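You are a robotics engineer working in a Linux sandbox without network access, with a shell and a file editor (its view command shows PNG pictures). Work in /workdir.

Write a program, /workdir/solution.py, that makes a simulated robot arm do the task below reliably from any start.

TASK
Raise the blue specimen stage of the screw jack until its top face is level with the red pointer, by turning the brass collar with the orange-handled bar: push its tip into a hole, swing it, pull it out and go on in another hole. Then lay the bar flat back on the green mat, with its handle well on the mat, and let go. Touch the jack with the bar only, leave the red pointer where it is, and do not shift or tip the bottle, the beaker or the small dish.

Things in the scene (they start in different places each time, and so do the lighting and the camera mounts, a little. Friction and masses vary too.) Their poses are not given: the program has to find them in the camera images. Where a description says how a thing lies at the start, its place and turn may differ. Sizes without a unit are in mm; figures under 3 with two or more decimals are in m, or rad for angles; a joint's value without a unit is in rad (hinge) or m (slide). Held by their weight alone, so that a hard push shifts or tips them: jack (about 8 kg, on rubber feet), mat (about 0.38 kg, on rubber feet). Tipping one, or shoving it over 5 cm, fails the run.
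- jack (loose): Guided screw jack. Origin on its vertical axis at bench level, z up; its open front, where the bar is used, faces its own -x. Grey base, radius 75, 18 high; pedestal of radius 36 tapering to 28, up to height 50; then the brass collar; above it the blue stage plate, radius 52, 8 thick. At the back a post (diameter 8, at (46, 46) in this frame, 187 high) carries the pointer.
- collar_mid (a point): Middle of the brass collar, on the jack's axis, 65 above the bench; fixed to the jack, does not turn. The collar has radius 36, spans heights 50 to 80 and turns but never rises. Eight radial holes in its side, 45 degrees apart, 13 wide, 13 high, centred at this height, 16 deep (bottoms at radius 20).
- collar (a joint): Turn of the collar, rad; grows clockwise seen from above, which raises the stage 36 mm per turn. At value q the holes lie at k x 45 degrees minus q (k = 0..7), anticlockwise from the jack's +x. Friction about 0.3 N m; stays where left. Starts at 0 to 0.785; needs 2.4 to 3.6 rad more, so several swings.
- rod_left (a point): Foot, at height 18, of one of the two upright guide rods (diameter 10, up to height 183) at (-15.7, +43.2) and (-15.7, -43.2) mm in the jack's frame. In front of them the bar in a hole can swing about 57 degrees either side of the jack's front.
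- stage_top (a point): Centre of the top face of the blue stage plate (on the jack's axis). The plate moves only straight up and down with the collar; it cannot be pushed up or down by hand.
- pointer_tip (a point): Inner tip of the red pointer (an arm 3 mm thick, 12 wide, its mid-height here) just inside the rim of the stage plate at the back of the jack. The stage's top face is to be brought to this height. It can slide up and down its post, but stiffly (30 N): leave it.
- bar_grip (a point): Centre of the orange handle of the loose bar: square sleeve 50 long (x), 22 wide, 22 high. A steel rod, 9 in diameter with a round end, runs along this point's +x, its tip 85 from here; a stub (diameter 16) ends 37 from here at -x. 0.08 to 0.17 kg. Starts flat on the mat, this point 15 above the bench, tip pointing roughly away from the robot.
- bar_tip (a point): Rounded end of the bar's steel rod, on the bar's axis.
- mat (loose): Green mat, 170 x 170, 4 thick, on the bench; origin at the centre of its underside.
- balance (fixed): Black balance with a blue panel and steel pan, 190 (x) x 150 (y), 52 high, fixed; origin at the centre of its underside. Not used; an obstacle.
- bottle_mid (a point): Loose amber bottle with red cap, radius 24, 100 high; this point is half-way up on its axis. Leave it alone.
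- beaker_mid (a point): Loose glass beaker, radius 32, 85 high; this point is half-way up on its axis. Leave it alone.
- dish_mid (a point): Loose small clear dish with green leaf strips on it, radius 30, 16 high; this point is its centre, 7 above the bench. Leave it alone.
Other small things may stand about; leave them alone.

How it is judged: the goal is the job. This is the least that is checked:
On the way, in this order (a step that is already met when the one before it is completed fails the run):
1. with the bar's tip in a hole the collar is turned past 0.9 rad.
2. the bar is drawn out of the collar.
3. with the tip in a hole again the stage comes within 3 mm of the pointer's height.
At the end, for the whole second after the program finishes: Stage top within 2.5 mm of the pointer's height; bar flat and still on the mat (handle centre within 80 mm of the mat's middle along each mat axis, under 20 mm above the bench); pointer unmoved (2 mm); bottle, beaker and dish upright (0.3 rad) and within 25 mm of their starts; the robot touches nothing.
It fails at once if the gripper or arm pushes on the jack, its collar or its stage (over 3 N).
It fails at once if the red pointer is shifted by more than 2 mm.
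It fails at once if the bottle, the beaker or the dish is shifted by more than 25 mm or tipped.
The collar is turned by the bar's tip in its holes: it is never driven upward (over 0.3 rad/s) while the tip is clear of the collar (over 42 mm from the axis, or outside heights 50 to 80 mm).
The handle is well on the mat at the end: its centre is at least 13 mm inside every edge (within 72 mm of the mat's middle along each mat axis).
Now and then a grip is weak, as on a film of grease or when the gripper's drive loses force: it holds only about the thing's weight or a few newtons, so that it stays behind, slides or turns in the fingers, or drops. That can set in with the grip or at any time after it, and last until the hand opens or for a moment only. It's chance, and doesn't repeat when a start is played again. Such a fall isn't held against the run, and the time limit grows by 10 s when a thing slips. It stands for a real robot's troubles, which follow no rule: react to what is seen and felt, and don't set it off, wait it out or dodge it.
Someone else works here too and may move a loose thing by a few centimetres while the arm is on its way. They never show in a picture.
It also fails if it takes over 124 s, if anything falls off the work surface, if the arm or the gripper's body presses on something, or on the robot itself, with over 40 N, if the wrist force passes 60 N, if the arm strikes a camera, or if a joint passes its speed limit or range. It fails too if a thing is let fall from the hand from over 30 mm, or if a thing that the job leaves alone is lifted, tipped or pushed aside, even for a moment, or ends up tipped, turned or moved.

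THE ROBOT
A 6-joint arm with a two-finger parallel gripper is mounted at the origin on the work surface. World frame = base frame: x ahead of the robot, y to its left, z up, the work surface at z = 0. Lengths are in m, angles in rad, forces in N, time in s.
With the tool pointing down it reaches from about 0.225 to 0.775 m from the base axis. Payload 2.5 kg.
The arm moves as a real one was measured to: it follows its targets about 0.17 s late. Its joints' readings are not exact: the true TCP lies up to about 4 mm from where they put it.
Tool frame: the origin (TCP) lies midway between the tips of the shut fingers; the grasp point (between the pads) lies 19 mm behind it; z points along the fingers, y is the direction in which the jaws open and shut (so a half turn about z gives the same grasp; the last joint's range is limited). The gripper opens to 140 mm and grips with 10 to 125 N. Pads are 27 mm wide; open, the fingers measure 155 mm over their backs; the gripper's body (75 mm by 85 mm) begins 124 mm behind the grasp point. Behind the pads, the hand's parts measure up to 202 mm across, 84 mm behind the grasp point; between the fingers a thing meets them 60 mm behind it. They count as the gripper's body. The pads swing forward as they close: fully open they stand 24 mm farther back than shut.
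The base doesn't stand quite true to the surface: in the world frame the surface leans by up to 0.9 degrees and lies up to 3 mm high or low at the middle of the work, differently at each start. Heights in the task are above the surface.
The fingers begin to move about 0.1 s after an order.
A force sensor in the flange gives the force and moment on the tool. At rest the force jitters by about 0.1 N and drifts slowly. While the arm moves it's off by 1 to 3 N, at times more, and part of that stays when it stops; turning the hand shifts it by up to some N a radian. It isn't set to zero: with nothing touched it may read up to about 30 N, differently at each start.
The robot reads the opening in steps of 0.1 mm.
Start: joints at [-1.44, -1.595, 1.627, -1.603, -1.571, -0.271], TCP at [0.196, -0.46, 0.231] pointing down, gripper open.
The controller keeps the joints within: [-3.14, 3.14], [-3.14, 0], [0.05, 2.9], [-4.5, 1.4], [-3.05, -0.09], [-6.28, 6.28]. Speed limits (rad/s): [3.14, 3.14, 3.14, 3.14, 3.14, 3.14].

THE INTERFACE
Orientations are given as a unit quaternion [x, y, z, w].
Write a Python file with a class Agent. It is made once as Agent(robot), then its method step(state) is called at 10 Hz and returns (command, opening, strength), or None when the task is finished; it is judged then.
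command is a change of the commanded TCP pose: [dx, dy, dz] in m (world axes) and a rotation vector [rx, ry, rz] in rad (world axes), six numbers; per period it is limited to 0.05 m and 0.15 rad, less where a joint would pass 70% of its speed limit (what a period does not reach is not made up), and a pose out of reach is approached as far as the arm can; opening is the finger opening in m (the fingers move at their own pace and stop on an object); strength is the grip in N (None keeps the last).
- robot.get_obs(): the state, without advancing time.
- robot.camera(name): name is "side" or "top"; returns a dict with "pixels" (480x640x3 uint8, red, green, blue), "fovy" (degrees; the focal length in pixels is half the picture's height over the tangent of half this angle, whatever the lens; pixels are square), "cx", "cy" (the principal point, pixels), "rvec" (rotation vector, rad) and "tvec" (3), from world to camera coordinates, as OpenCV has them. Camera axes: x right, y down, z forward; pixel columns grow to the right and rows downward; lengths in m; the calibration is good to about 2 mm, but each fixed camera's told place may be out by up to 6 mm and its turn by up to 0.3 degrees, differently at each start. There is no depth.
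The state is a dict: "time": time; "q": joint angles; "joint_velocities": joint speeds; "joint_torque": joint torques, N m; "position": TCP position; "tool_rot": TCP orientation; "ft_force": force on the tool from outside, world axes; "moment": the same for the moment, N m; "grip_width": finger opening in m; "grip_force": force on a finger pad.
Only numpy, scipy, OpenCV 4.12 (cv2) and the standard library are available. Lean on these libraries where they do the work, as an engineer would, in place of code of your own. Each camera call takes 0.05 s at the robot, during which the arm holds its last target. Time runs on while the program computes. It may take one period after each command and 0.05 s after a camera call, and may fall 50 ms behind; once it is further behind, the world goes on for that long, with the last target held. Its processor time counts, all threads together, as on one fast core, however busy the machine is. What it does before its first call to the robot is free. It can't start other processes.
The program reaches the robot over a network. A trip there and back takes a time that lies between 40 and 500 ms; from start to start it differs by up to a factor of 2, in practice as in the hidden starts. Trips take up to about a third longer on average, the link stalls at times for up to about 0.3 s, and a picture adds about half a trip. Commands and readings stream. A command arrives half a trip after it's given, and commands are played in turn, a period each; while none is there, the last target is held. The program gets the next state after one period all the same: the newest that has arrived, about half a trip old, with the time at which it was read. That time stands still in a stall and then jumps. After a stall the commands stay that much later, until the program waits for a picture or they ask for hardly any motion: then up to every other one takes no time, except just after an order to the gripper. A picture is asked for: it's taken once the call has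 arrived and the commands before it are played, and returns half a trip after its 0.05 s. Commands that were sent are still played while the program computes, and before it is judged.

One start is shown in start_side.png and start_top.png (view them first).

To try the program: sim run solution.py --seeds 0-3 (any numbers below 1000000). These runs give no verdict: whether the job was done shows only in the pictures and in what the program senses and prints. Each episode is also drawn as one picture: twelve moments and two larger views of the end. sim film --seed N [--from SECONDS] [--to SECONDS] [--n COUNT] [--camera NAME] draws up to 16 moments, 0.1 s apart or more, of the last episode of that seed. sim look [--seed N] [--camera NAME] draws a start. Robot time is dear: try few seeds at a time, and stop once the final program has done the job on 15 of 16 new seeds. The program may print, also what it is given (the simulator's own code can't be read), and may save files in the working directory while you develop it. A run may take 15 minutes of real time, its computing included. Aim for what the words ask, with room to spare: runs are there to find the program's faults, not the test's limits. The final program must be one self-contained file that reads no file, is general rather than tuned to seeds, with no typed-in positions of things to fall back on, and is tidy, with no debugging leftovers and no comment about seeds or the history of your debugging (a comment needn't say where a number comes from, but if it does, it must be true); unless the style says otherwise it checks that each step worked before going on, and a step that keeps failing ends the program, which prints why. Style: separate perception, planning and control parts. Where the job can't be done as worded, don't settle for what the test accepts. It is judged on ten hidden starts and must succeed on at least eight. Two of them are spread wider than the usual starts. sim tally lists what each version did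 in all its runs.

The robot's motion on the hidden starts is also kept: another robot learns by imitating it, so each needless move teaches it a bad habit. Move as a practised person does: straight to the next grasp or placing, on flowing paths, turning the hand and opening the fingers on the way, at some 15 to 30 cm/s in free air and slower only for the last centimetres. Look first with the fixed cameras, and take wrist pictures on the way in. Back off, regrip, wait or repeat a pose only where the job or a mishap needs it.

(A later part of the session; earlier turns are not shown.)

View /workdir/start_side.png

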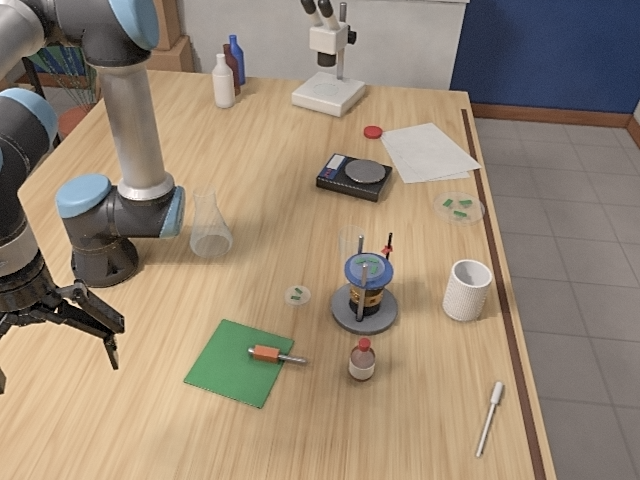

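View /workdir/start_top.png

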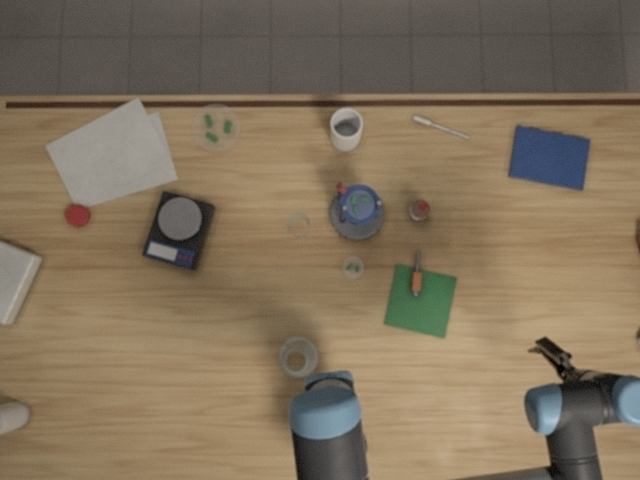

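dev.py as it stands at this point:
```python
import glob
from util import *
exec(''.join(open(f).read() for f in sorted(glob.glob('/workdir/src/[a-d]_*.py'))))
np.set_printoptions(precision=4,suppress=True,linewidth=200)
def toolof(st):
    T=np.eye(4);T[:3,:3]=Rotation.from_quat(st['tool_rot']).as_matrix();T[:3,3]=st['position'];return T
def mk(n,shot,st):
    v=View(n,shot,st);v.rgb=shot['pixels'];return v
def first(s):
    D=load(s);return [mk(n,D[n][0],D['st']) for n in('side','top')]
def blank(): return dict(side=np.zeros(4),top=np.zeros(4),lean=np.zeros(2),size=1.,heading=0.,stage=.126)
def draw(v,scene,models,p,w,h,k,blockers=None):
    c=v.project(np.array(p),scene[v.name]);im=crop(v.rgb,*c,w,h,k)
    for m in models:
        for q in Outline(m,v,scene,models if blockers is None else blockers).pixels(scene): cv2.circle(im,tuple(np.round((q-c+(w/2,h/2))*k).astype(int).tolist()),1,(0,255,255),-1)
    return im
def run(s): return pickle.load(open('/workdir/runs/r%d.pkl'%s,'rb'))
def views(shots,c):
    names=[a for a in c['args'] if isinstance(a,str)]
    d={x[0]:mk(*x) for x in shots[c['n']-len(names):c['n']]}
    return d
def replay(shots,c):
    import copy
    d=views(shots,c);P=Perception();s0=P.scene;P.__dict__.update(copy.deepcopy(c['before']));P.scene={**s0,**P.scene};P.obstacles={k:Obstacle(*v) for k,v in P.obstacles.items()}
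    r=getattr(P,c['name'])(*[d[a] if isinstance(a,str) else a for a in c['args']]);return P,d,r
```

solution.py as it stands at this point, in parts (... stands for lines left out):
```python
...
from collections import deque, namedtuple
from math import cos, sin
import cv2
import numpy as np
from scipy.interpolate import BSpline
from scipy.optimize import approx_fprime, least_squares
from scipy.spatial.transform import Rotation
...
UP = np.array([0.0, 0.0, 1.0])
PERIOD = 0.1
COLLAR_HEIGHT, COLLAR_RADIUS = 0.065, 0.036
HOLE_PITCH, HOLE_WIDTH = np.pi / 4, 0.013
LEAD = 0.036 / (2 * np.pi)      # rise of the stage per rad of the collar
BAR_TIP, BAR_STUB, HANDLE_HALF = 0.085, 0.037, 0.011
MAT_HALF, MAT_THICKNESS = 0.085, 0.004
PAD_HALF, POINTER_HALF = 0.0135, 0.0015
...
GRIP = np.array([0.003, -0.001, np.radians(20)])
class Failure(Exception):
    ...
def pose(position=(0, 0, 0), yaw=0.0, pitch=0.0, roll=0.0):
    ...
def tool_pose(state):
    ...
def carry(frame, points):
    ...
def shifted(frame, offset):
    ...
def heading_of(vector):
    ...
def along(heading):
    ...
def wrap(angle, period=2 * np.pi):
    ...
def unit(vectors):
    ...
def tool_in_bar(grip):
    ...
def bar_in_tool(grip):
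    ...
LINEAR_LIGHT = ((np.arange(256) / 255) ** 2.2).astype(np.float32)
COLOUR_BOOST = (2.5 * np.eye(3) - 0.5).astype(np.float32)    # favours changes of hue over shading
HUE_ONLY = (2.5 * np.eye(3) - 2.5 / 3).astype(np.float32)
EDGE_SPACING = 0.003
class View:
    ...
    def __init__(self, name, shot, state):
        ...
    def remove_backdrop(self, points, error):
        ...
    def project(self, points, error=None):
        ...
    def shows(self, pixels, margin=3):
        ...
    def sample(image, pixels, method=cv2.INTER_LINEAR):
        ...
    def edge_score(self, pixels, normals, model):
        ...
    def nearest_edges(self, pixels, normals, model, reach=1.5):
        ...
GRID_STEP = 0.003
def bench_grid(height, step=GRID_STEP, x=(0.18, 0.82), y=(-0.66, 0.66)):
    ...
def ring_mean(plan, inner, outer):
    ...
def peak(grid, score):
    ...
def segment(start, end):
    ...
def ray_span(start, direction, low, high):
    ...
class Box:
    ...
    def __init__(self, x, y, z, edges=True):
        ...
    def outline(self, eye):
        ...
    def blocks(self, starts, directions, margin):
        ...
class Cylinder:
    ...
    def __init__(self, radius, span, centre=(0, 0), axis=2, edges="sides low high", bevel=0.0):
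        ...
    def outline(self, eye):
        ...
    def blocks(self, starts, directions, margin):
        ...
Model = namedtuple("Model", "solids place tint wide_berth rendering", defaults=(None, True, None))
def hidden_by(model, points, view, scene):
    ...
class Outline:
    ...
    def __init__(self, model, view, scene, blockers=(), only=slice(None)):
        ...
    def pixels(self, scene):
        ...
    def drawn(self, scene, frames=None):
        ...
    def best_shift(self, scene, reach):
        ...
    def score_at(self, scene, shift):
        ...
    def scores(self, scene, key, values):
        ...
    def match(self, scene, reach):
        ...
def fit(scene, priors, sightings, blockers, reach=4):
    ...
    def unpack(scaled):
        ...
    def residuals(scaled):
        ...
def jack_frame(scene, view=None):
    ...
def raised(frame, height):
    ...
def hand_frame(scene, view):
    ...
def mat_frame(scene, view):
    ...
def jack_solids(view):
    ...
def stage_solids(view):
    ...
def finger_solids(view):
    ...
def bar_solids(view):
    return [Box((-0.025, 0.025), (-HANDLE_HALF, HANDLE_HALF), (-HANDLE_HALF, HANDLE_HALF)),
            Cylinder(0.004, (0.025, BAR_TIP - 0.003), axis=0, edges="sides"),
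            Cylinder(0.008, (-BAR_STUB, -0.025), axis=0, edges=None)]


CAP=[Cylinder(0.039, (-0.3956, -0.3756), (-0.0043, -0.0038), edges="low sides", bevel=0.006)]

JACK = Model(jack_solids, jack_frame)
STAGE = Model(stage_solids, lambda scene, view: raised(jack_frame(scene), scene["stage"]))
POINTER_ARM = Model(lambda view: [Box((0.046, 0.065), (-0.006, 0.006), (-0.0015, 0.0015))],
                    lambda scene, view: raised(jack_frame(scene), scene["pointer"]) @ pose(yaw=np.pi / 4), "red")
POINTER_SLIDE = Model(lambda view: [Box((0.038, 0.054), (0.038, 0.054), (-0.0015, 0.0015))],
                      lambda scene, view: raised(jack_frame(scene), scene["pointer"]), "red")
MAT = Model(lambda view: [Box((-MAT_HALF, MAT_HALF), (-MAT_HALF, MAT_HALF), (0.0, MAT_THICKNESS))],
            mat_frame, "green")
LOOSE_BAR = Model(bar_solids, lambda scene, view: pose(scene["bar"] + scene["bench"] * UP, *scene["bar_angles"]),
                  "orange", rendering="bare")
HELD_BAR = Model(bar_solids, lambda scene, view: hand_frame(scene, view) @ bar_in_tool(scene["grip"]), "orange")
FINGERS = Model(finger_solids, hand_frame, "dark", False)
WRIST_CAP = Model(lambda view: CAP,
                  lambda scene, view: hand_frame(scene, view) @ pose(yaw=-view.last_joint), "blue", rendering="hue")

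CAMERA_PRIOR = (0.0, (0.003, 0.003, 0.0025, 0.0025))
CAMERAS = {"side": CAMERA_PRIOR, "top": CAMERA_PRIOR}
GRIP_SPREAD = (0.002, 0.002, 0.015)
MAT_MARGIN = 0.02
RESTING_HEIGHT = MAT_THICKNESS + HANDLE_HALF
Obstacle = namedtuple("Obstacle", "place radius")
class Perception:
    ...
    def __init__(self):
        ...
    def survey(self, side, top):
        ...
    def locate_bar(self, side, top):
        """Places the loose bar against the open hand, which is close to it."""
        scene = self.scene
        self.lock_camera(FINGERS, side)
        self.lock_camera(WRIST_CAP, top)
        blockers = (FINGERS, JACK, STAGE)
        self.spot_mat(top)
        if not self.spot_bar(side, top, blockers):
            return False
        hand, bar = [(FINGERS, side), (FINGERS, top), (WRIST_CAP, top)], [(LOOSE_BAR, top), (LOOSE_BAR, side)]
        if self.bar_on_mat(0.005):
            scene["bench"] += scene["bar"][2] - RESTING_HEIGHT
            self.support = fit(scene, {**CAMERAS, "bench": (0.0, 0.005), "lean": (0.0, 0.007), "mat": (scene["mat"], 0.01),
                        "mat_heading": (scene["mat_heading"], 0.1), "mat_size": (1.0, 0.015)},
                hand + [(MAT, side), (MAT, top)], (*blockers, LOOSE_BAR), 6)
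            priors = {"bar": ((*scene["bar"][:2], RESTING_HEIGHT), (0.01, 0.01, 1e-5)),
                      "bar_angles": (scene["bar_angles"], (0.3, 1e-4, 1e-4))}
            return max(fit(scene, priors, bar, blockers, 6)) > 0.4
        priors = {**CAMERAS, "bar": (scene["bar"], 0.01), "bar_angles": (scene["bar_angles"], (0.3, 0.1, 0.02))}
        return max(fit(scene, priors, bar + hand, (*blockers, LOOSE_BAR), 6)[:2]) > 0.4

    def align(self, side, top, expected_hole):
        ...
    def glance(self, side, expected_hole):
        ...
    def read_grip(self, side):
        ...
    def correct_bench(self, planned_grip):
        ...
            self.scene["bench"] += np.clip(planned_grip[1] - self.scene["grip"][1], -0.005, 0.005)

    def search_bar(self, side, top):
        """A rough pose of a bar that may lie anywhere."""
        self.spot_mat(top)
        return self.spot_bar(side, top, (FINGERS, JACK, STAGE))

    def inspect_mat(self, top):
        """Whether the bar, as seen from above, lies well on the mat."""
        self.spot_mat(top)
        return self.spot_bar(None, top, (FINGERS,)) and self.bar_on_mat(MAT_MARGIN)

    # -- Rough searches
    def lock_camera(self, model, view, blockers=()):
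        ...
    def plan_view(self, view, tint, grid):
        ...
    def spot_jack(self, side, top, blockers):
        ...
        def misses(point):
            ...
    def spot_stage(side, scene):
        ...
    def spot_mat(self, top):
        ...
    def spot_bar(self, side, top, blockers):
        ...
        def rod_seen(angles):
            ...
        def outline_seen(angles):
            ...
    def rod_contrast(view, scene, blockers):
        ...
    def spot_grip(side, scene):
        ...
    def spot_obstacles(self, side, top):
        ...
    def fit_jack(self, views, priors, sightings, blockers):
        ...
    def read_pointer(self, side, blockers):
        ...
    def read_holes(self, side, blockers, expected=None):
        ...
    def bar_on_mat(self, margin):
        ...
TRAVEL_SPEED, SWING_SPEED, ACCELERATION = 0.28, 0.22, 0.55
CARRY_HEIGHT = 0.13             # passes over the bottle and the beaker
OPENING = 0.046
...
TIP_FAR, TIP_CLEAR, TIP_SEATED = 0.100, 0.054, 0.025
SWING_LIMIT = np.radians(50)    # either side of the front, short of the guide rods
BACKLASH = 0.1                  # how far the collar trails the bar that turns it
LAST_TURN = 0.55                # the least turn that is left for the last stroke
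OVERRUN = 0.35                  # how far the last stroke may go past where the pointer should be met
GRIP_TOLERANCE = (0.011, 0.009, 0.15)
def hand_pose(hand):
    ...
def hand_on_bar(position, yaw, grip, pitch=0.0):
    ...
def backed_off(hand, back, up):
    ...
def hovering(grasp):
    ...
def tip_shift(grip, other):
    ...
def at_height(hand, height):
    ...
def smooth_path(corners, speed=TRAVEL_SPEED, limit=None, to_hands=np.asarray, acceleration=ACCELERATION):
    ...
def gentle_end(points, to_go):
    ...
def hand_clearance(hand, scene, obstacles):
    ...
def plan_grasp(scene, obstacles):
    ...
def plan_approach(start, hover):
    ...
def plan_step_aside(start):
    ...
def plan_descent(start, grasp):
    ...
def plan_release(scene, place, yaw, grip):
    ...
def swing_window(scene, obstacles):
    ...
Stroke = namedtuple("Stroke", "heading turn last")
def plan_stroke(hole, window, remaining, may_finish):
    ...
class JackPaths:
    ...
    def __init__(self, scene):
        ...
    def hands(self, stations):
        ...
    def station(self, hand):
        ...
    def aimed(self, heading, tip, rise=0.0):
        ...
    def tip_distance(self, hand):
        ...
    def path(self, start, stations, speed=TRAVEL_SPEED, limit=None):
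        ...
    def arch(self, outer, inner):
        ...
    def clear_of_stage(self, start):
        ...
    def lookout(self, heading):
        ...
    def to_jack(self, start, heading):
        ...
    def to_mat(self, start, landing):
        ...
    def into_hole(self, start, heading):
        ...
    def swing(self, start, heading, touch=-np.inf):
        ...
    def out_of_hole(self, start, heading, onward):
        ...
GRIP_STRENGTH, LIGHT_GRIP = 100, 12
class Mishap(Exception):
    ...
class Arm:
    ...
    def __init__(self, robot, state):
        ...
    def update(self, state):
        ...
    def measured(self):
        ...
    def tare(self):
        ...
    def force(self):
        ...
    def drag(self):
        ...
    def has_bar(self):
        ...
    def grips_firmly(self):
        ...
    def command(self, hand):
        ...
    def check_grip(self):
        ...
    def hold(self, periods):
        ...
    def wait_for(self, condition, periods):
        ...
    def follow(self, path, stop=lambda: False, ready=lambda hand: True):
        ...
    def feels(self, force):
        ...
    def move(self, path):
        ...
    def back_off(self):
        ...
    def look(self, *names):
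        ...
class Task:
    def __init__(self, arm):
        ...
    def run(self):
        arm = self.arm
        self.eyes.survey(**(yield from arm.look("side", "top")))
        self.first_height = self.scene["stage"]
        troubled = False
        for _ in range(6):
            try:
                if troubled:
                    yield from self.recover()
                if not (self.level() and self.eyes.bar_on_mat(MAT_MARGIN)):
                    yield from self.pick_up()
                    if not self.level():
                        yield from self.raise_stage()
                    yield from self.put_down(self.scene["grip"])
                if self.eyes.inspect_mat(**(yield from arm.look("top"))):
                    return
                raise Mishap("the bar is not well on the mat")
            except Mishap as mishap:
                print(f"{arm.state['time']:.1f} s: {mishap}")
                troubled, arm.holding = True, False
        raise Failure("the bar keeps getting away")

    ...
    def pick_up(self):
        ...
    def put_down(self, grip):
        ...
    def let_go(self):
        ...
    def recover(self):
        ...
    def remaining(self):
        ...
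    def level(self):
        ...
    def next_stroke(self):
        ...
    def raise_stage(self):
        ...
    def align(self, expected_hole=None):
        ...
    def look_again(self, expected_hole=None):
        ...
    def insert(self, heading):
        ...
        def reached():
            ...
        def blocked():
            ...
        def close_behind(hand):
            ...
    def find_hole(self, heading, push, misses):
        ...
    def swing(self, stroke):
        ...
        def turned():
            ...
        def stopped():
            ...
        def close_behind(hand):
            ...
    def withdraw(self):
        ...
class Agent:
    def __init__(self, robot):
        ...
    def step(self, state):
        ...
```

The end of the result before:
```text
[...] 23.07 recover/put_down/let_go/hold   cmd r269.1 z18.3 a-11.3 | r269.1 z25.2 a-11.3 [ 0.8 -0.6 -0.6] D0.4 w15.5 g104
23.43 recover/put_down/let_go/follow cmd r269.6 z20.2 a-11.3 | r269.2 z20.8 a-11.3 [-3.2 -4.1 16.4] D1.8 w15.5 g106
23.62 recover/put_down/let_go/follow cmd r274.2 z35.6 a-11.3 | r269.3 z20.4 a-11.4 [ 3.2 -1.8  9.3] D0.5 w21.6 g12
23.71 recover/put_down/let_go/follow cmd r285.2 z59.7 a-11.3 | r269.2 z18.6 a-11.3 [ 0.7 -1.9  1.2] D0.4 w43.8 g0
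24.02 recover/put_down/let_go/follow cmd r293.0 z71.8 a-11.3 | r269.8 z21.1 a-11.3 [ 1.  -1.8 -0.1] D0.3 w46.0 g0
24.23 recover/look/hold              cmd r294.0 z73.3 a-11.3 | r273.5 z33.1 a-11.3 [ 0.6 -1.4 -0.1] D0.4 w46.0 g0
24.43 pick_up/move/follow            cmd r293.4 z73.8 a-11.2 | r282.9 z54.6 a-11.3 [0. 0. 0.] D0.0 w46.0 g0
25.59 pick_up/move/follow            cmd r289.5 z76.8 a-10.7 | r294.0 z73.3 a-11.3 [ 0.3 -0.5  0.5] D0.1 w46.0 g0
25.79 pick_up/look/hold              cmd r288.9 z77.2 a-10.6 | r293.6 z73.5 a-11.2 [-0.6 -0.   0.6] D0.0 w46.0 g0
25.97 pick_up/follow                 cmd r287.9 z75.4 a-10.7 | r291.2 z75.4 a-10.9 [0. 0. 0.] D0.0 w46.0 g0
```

```bash
cd /workdir && cat > t26.py <<'E'
from dev import *
import sys
a=[]
for s in map(int,sys.argv[2:]):
    log,shots,calls=run(s)
    for c in calls:
        if c['name'] in sys.argv[1].split(','):
            P,d,r=replay(shots,c);sc=P.scene;p=LOOSE_BAR.place(sc,None)@(.0,0,0,1)
            print(s,c['name'],r,sc['bar'],sc['bar_angles'],'%.4f'%sc['bench'],sc['side'],sc['top'])
            for n,v in d.items(): a.append(draw(v,sc,(LOOSE_BAR,FINGERS),p[:3],*((120,100,4) if n=='top' else (120,100,4))))
save('z.png',grid(a,4))
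E
python3 t26.py locate_bar,search_bar 14 12
```

View /workdir/z.png

```text
14 locate_bar True [ 0.516  -0.2727  0.015 ] [ 1.0905  0.     -0.    ] -0.0070 [-0.0025 -0.003  -0.0017 -0.0004] [-0.0023  0.0001  0.0006  0.0019]
14 search_bar True [ 0.5165 -0.2713  0.0062] [1.2776 0.     0.    ] -0.0070 [-0.0025 -0.003  -0.0017 -0.0004] [-0.0023  0.0001  0.0006  0.0019]
14 locate_bar True [ 0.5177 -0.2683  0.015 ] [ 1.2514  0.     -0.    ] -0.0031 [-0.003  -0.0012 -0.0006  0.0001] [-0.0023  0.0025  0.0007  0.0001]
14 search_bar True [0.5929 0.0031 0.015 ] [-0.8982 -0.      0.    ] 0.0019 [ 0.0005  0.0041 -0.0026  0.0025] [ 0.0001  0.0034 -0.0001 -0.0023]
14 locate_bar True [ 0.754  -0.0219  0.0147] [ 2.9739  0.0002 -0.0003] 0.0019 [-0.0012  0.0036  0.0001  0.0027] [-0.0005  0.0017  0.0022 -0.0003]
12 locate_bar True [0.5357 0.4354 0.015 ] [-0.631 -0.     0.   ] 0.0024 [-0.003  -0.0001 -0.0014  0.0007] [ 0.0028 -0.0123 -0.0021  0.0034]
12 search_bar True [0.3617 0.4032 0.0033] [-0.4267 -0.1     0.    ] 0.0024 [-0.003  -0.0001 -0.0014  0.0007] [ 0.0028 -0.0123 -0.0021  0.0034]
12 locate_bar True [0.3632 0.4044 0.0005] [2.7642 0.1172 0.0044] 0.0024 [-0.0025  0.0004 -0.0019 -0.0003] [ 0.0021 -0.0096 -0.0032  0.001 ]
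12 search_bar True [0.3605 0.4012 0.0033] [2.6837 0.2    0.    ] 0.0024 [-0.0025  0.0004 -0.0019 -0.0003] [ 0.0021 -0.0096 -0.0032  0.001 ]
12 locate_bar False [0.5665 0.1566 0.024 ] [ 2.4582 -0.245  -0.0018] 0.0024 [-0.0027  0.0003 -0.0025  0.0004] [ 0.0018 -0.004   0.0021 -0.0022]
12 search_bar True [0.5579 0.1753 0.015 ] [ 2.328 -0.4    0.   ] 0.0024 [-0.0027  0.0003 -0.0025  0.0004] [ 0.0018 -0.004   0.0021 -0.0022]
```

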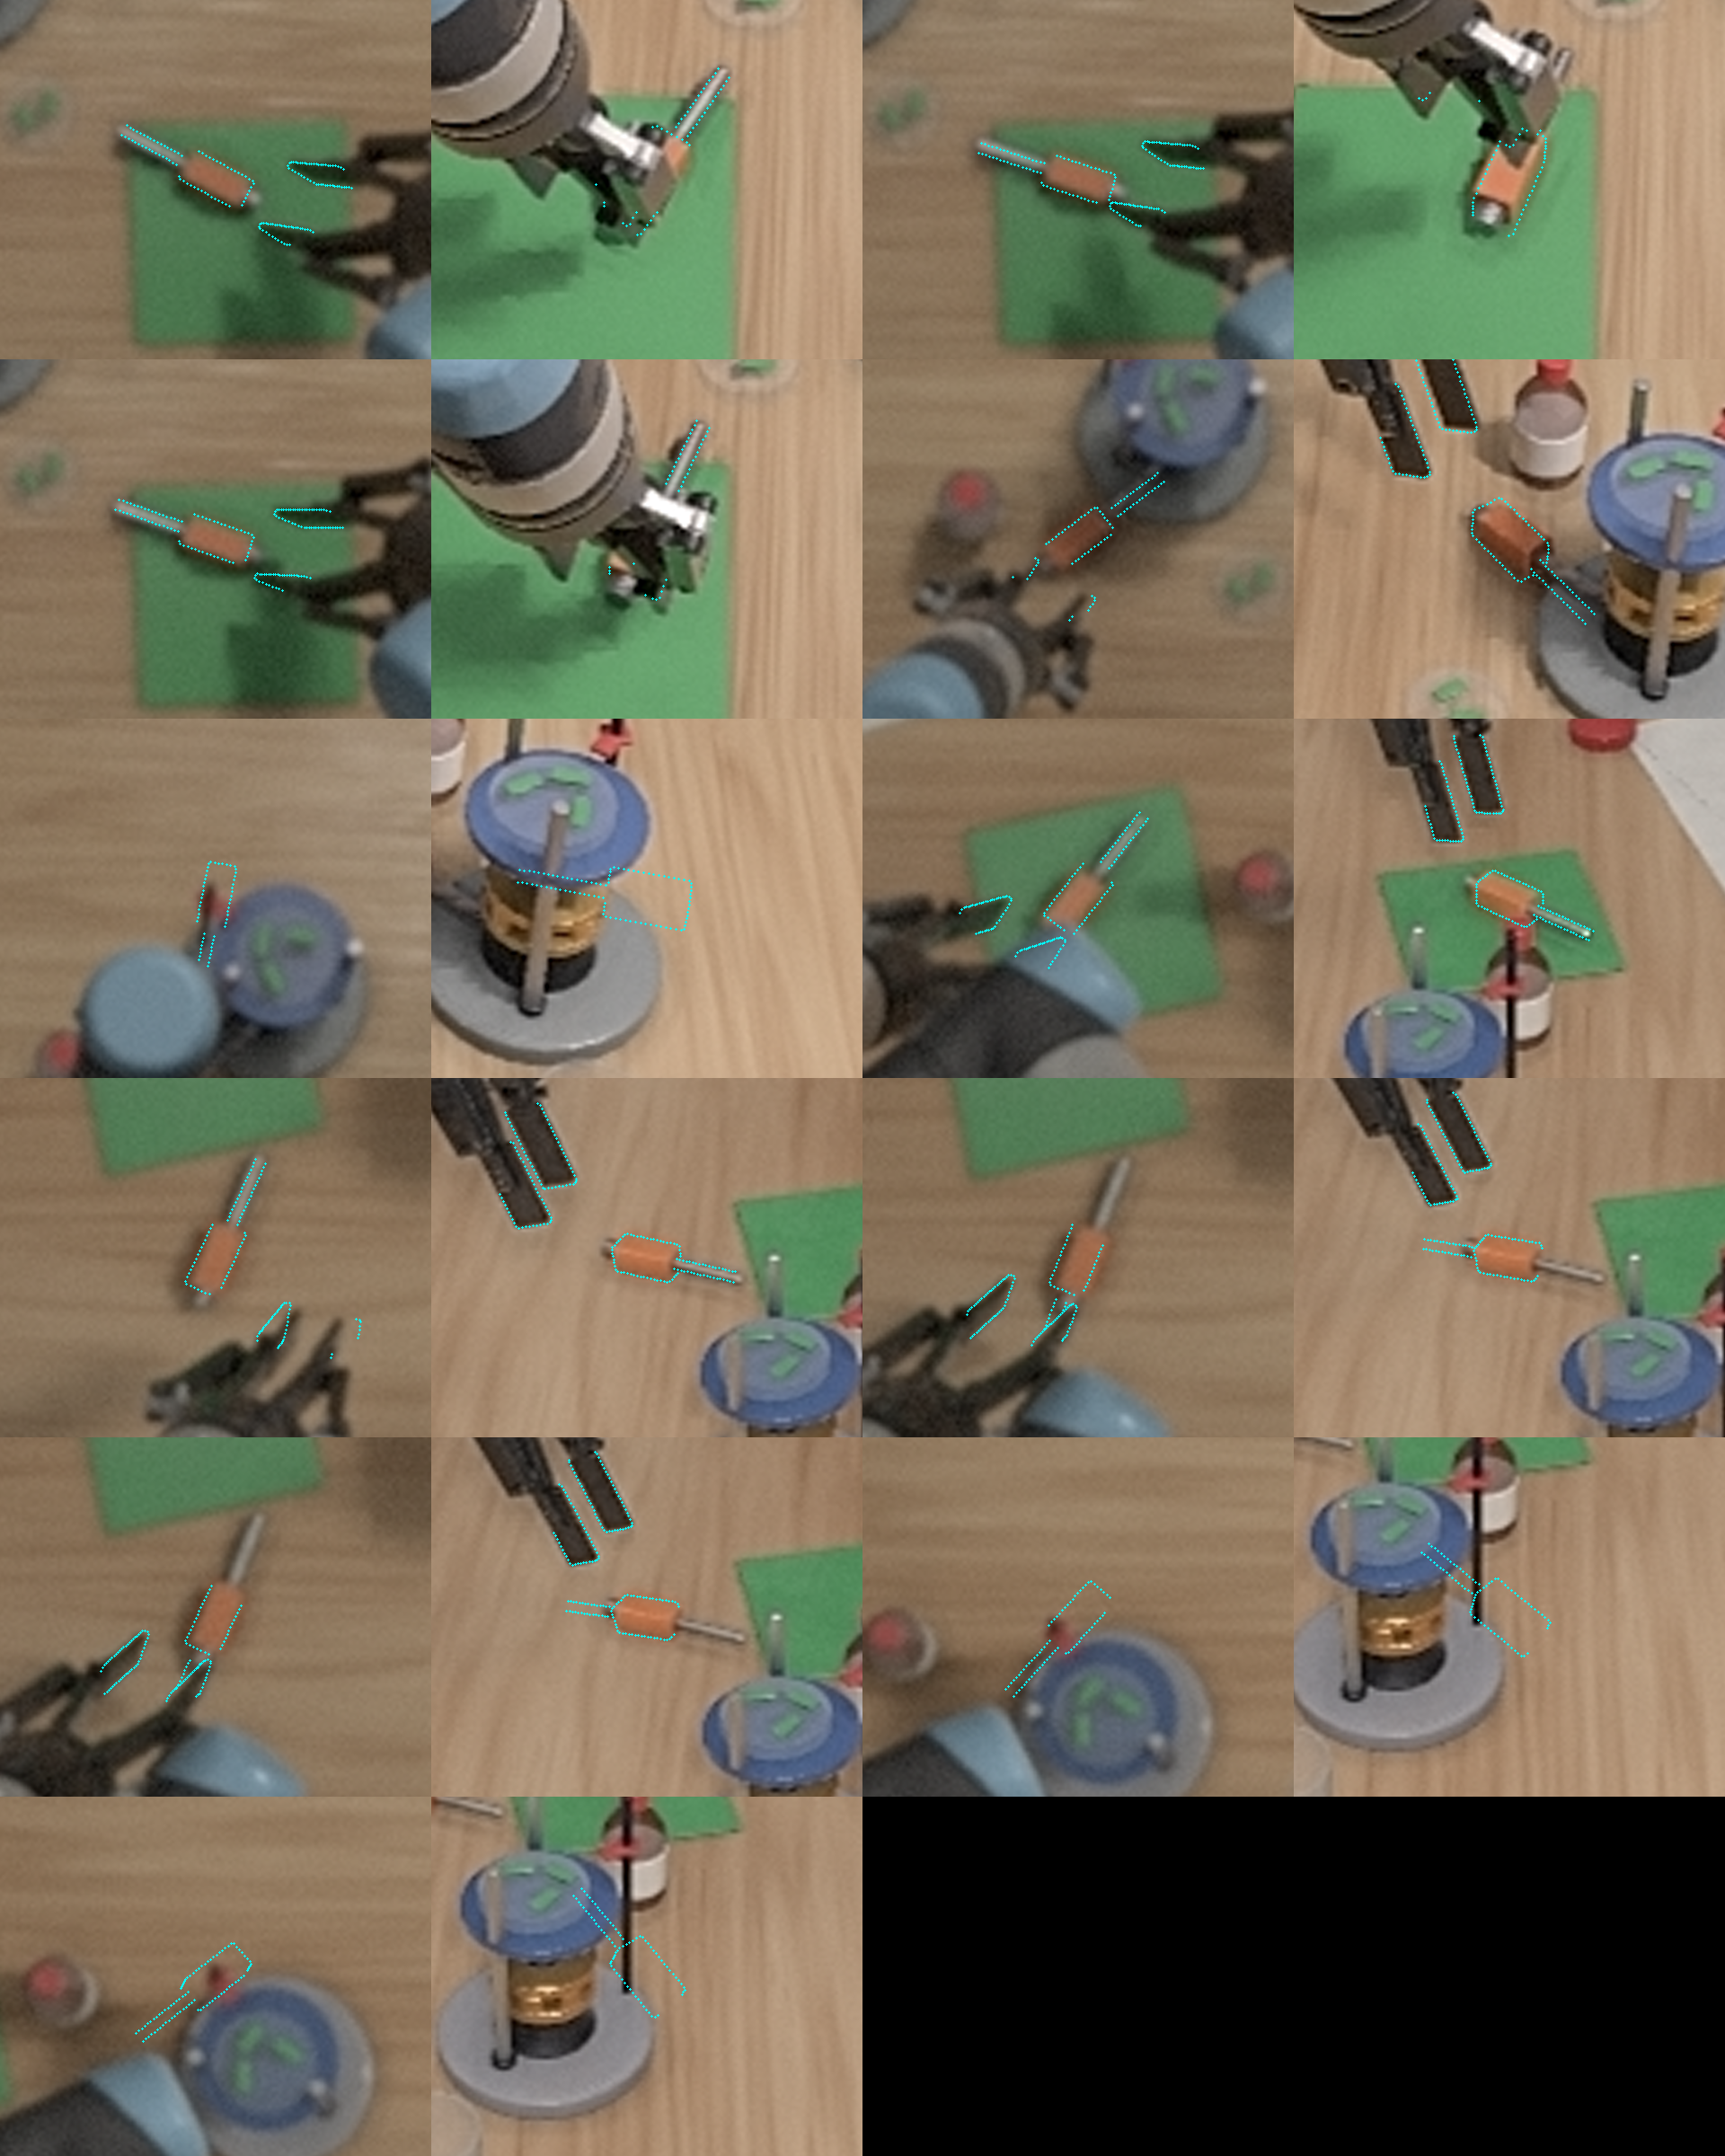

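```bash
cd /workdir && cat > t27.py <<'E'
from dev import *
def rep(tag,top,sc):
    P=Perception();P.scene=sc;grid=bench_grid(.015);o=P.plan_view(top,'orange',grid);S=ring_mean(o,0,.012)-ring_mean(o,.035,.05);out=[]
    for k in range(3):
        p,s=peak(grid,S);near=np.linalg.norm(grid-p,axis=-1)<.035;out.append('(%.2f %.2f) s%.2f a%.0f'%(p[0],p[1],s,o[near].sum()*9));S[np.linalg.norm(grid-p,axis=-1)<.05]=0
    print(tag,*out,sep=' | ')
for s in range(16): rep('s%d'%s,first(s)[1],Perception().scene)
for s in range(5,15):
    log,shots,calls=run(s)
    for c in calls:
        if c['name'] in('locate_bar','inspect_mat','search_bar'): rep('%d %s'%(s,c['name']),views(shots,c)['top'],c['before']['scene'])
E
python3 t27.py
```

```text
s0 | (0.53 0.27) s0.62 a466 | (0.74 -0.05) s0.39 a183 | (0.62 -0.26) s0.31 a174
s1 | (0.52 -0.25) s0.85 a688 | (0.61 0.15) s0.44 a207 | (0.56 0.31) s0.30 a204
s2 | (0.40 0.21) s0.74 a572 | (0.68 0.10) s0.57 a242 | (0.62 0.25) s0.26 a206
s3 | (0.38 -0.31) s0.86 a700 | (0.74 0.04) s0.54 a239 | (0.64 0.16) s0.14 a70
s4 | (0.47 0.26) s0.76 a627 | (0.21 -0.56) s0.24 a182 | (0.68 0.10) s0.24 a153
s5 | (0.40 0.28) s0.91 a815 | (0.65 0.05) s0.49 a212 | (0.51 -0.17) s0.17 a96
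s6 | (0.50 -0.24) s0.46 a327 | (0.75 0.00) s0.38 a181 | (0.66 -0.22) s0.30 a303
s7 | (0.42 -0.33) s0.61 a433 | (0.72 0.11) s0.35 a161 | (0.22 -0.56) s0.14 a80
s8 | (0.52 -0.36) s0.77 a593 | (0.72 -0.27) s0.29 a223 | (0.18 -0.60) s0.26 a183
s9 | (0.43 -0.44) s0.73 a560 | (0.68 -0.06) s0.32 a135 | (0.69 -0.28) s0.24 a164
s10 | (0.44 -0.41) s0.90 a782 | (0.65 -0.03) s0.38 a160 | (0.58 -0.25) s0.31 a200
s11 | (0.49 0.18) s0.80 a637 | (0.75 0.02) s0.43 a235 | (0.18 -0.59) s0.36 a231
s12 | (0.54 0.44) s0.69 a519 | (0.56 0.17) s0.41 a195 | (0.57 0.31) s0.29 a219
s13 | (0.50 0.38) s0.49 a340 | (0.68 0.08) s0.45 a202 | (0.63 0.21) s0.25 a149
s14 | (0.51 -0.27) s0.80 a658 | (0.75 -0.02) s0.29 a127 | (0.21 -0.56) s0.22 a183
s15 | (0.49 -0.44) s0.70 a574 | (0.71 0.07) s0.46 a216 | (0.72 0.20) s0.24 a139
5 locate_bar | (0.39 0.27) s0.90 a804 | (0.65 0.04) s0.52 a224 | (0.51 -0.18) s0.19 a106
5 inspect_mat | (0.41 0.28) s0.94 a862 | (0.65 0.05) s0.47 a201 | (0.52 -0.17) s0.19 a105
6 locate_bar | (0.50 -0.24) s0.47 a314 | (0.75 0.00) s0.38 a190 | (0.66 -0.22) s0.28 a294
6 inspect_mat | (0.46 -0.20) s0.49 a348 | (0.66 -0.21) s0.32 a335 | (0.75 0.01) s0.31 a142
7 locate_bar | (0.42 -0.34) s0.60 a422 | (0.72 0.10) s0.39 a180 | (0.57 -0.12) s0.08 a39
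7 inspect_mat | (0.38 -0.37) s0.69 a507 | (0.72 0.11) s0.35 a150 | (0.57 -0.11) s0.07 a34
8 locate_bar | (0.53 -0.36) s0.79 a620 | (0.72 -0.28) s0.37 a329 | (0.75 -0.04) s0.30 a147
8 search_bar | (0.53 -0.35) s0.80 a629 | (0.73 -0.27) s0.35 a337 | (0.50 -0.49) s0.34 a209
8 locate_bar | (0.53 -0.35) s0.84 a684 | (0.75 -0.04) s0.48 a265 | (0.73 -0.27) s0.46 a350
8 search_bar | (0.53 -0.35) s0.84 a684 | (0.72 -0.27) s0.45 a326 | (0.75 -0.03) s0.41 a234
8 locate_bar | (0.53 -0.35) s0.77 a607 | (0.73 -0.26) s0.37 a342 | (0.75 -0.03) s0.30 a156
8 inspect_mat | (0.55 -0.35) s0.79 a605 | (0.72 -0.27) s0.34 a256 | (0.75 -0.03) s0.27 a132
9 locate_bar | (0.42 -0.45) s0.72 a538 | (0.67 -0.06) s0.37 a153 | (0.68 -0.28) s0.31 a195
9 inspect_mat | (0.41 -0.46) s0.72 a539 | (0.67 -0.06) s0.34 a138 | (0.68 -0.28) s0.27 a187
10 locate_bar | (0.45 -0.41) s0.88 a756 | (0.65 -0.03) s0.40 a168 | (0.58 -0.25) s0.30 a197
10 inspect_mat | (0.44 -0.41) s0.91 a779 | (0.65 -0.02) s0.39 a164 | (0.58 -0.25) s0.32 a201
11 locate_bar | (0.49 0.17) s0.78 a597 | (0.76 0.02) s0.40 a229 | (0.73 0.17) s0.28 a220
11 inspect_mat | (0.44 0.24) s0.85 a689 | (0.73 0.18) s0.27 a218 | (0.76 0.03) s0.27 a149
12 locate_bar | (0.54 0.43) s0.65 a386 | (0.56 0.17) s0.48 a239 | (0.56 0.30) s0.34 a296
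12 search_bar | (0.36 0.40) s0.98 a1464 | (0.56 0.17) s0.40 a201 | (0.56 0.31) s0.29 a226
12 locate_bar | (0.36 0.40) s0.98 a1478 | (0.56 0.17) s0.42 a204 | (0.56 0.31) s0.30 a219
12 search_bar | (0.36 0.40) s0.98 a1477 | (0.56 0.17) s0.42 a210 | (0.56 0.31) s0.29 a228
12 locate_bar | (0.56 0.17) s0.48 a249 | (0.56 0.31) s0.34 a320 | (0.52 -0.42) s0.04 a18
12 search_bar | (0.56 0.17) s0.44 a233 | (0.56 0.32) s0.35 a323 | (0.53 0.24) s0.06 a49
13 locate_bar | (0.49 0.37) s0.50 a336 | (0.67 0.07) s0.48 a219 | (0.62 0.20) s0.27 a163
13 search_bar | (0.50 0.37) s0.56 a419 | (0.67 0.08) s0.47 a216 | (0.62 0.21) s0.27 a167
13 locate_bar | (0.50 0.37) s0.53 a388 | (0.67 0.07) s0.48 a221 | (0.62 0.21) s0.26 a162
13 inspect_mat | (0.50 0.37) s0.52 a391 | (0.67 0.07) s0.42 a186 | (0.62 0.21) s0.26 a155
14 locate_bar | (0.51 -0.28) s0.83 a689 | (0.75 -0.03) s0.33 a146 | (0.53 -0.40) s0.26 a124
14 search_bar | (0.52 -0.26) s0.85 a739 | (0.76 -0.02) s0.30 a141 | (0.64 0.09) s0.16 a93
14 locate_bar | (0.52 -0.26) s0.85 a722 | (0.76 -0.02) s0.31 a142 | (0.64 0.09) s0.17 a101
14 search_bar | (0.59 0.00) s1.00 a1859 | (0.75 -0.02) s0.30 a135 | (0.64 0.10) s0.16 a92
14 locate_bar | (0.75 -0.02) s0.32 a147 | (0.64 0.10) s0.13 a60 | (0.60 -0.03) s0.08 a33
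```

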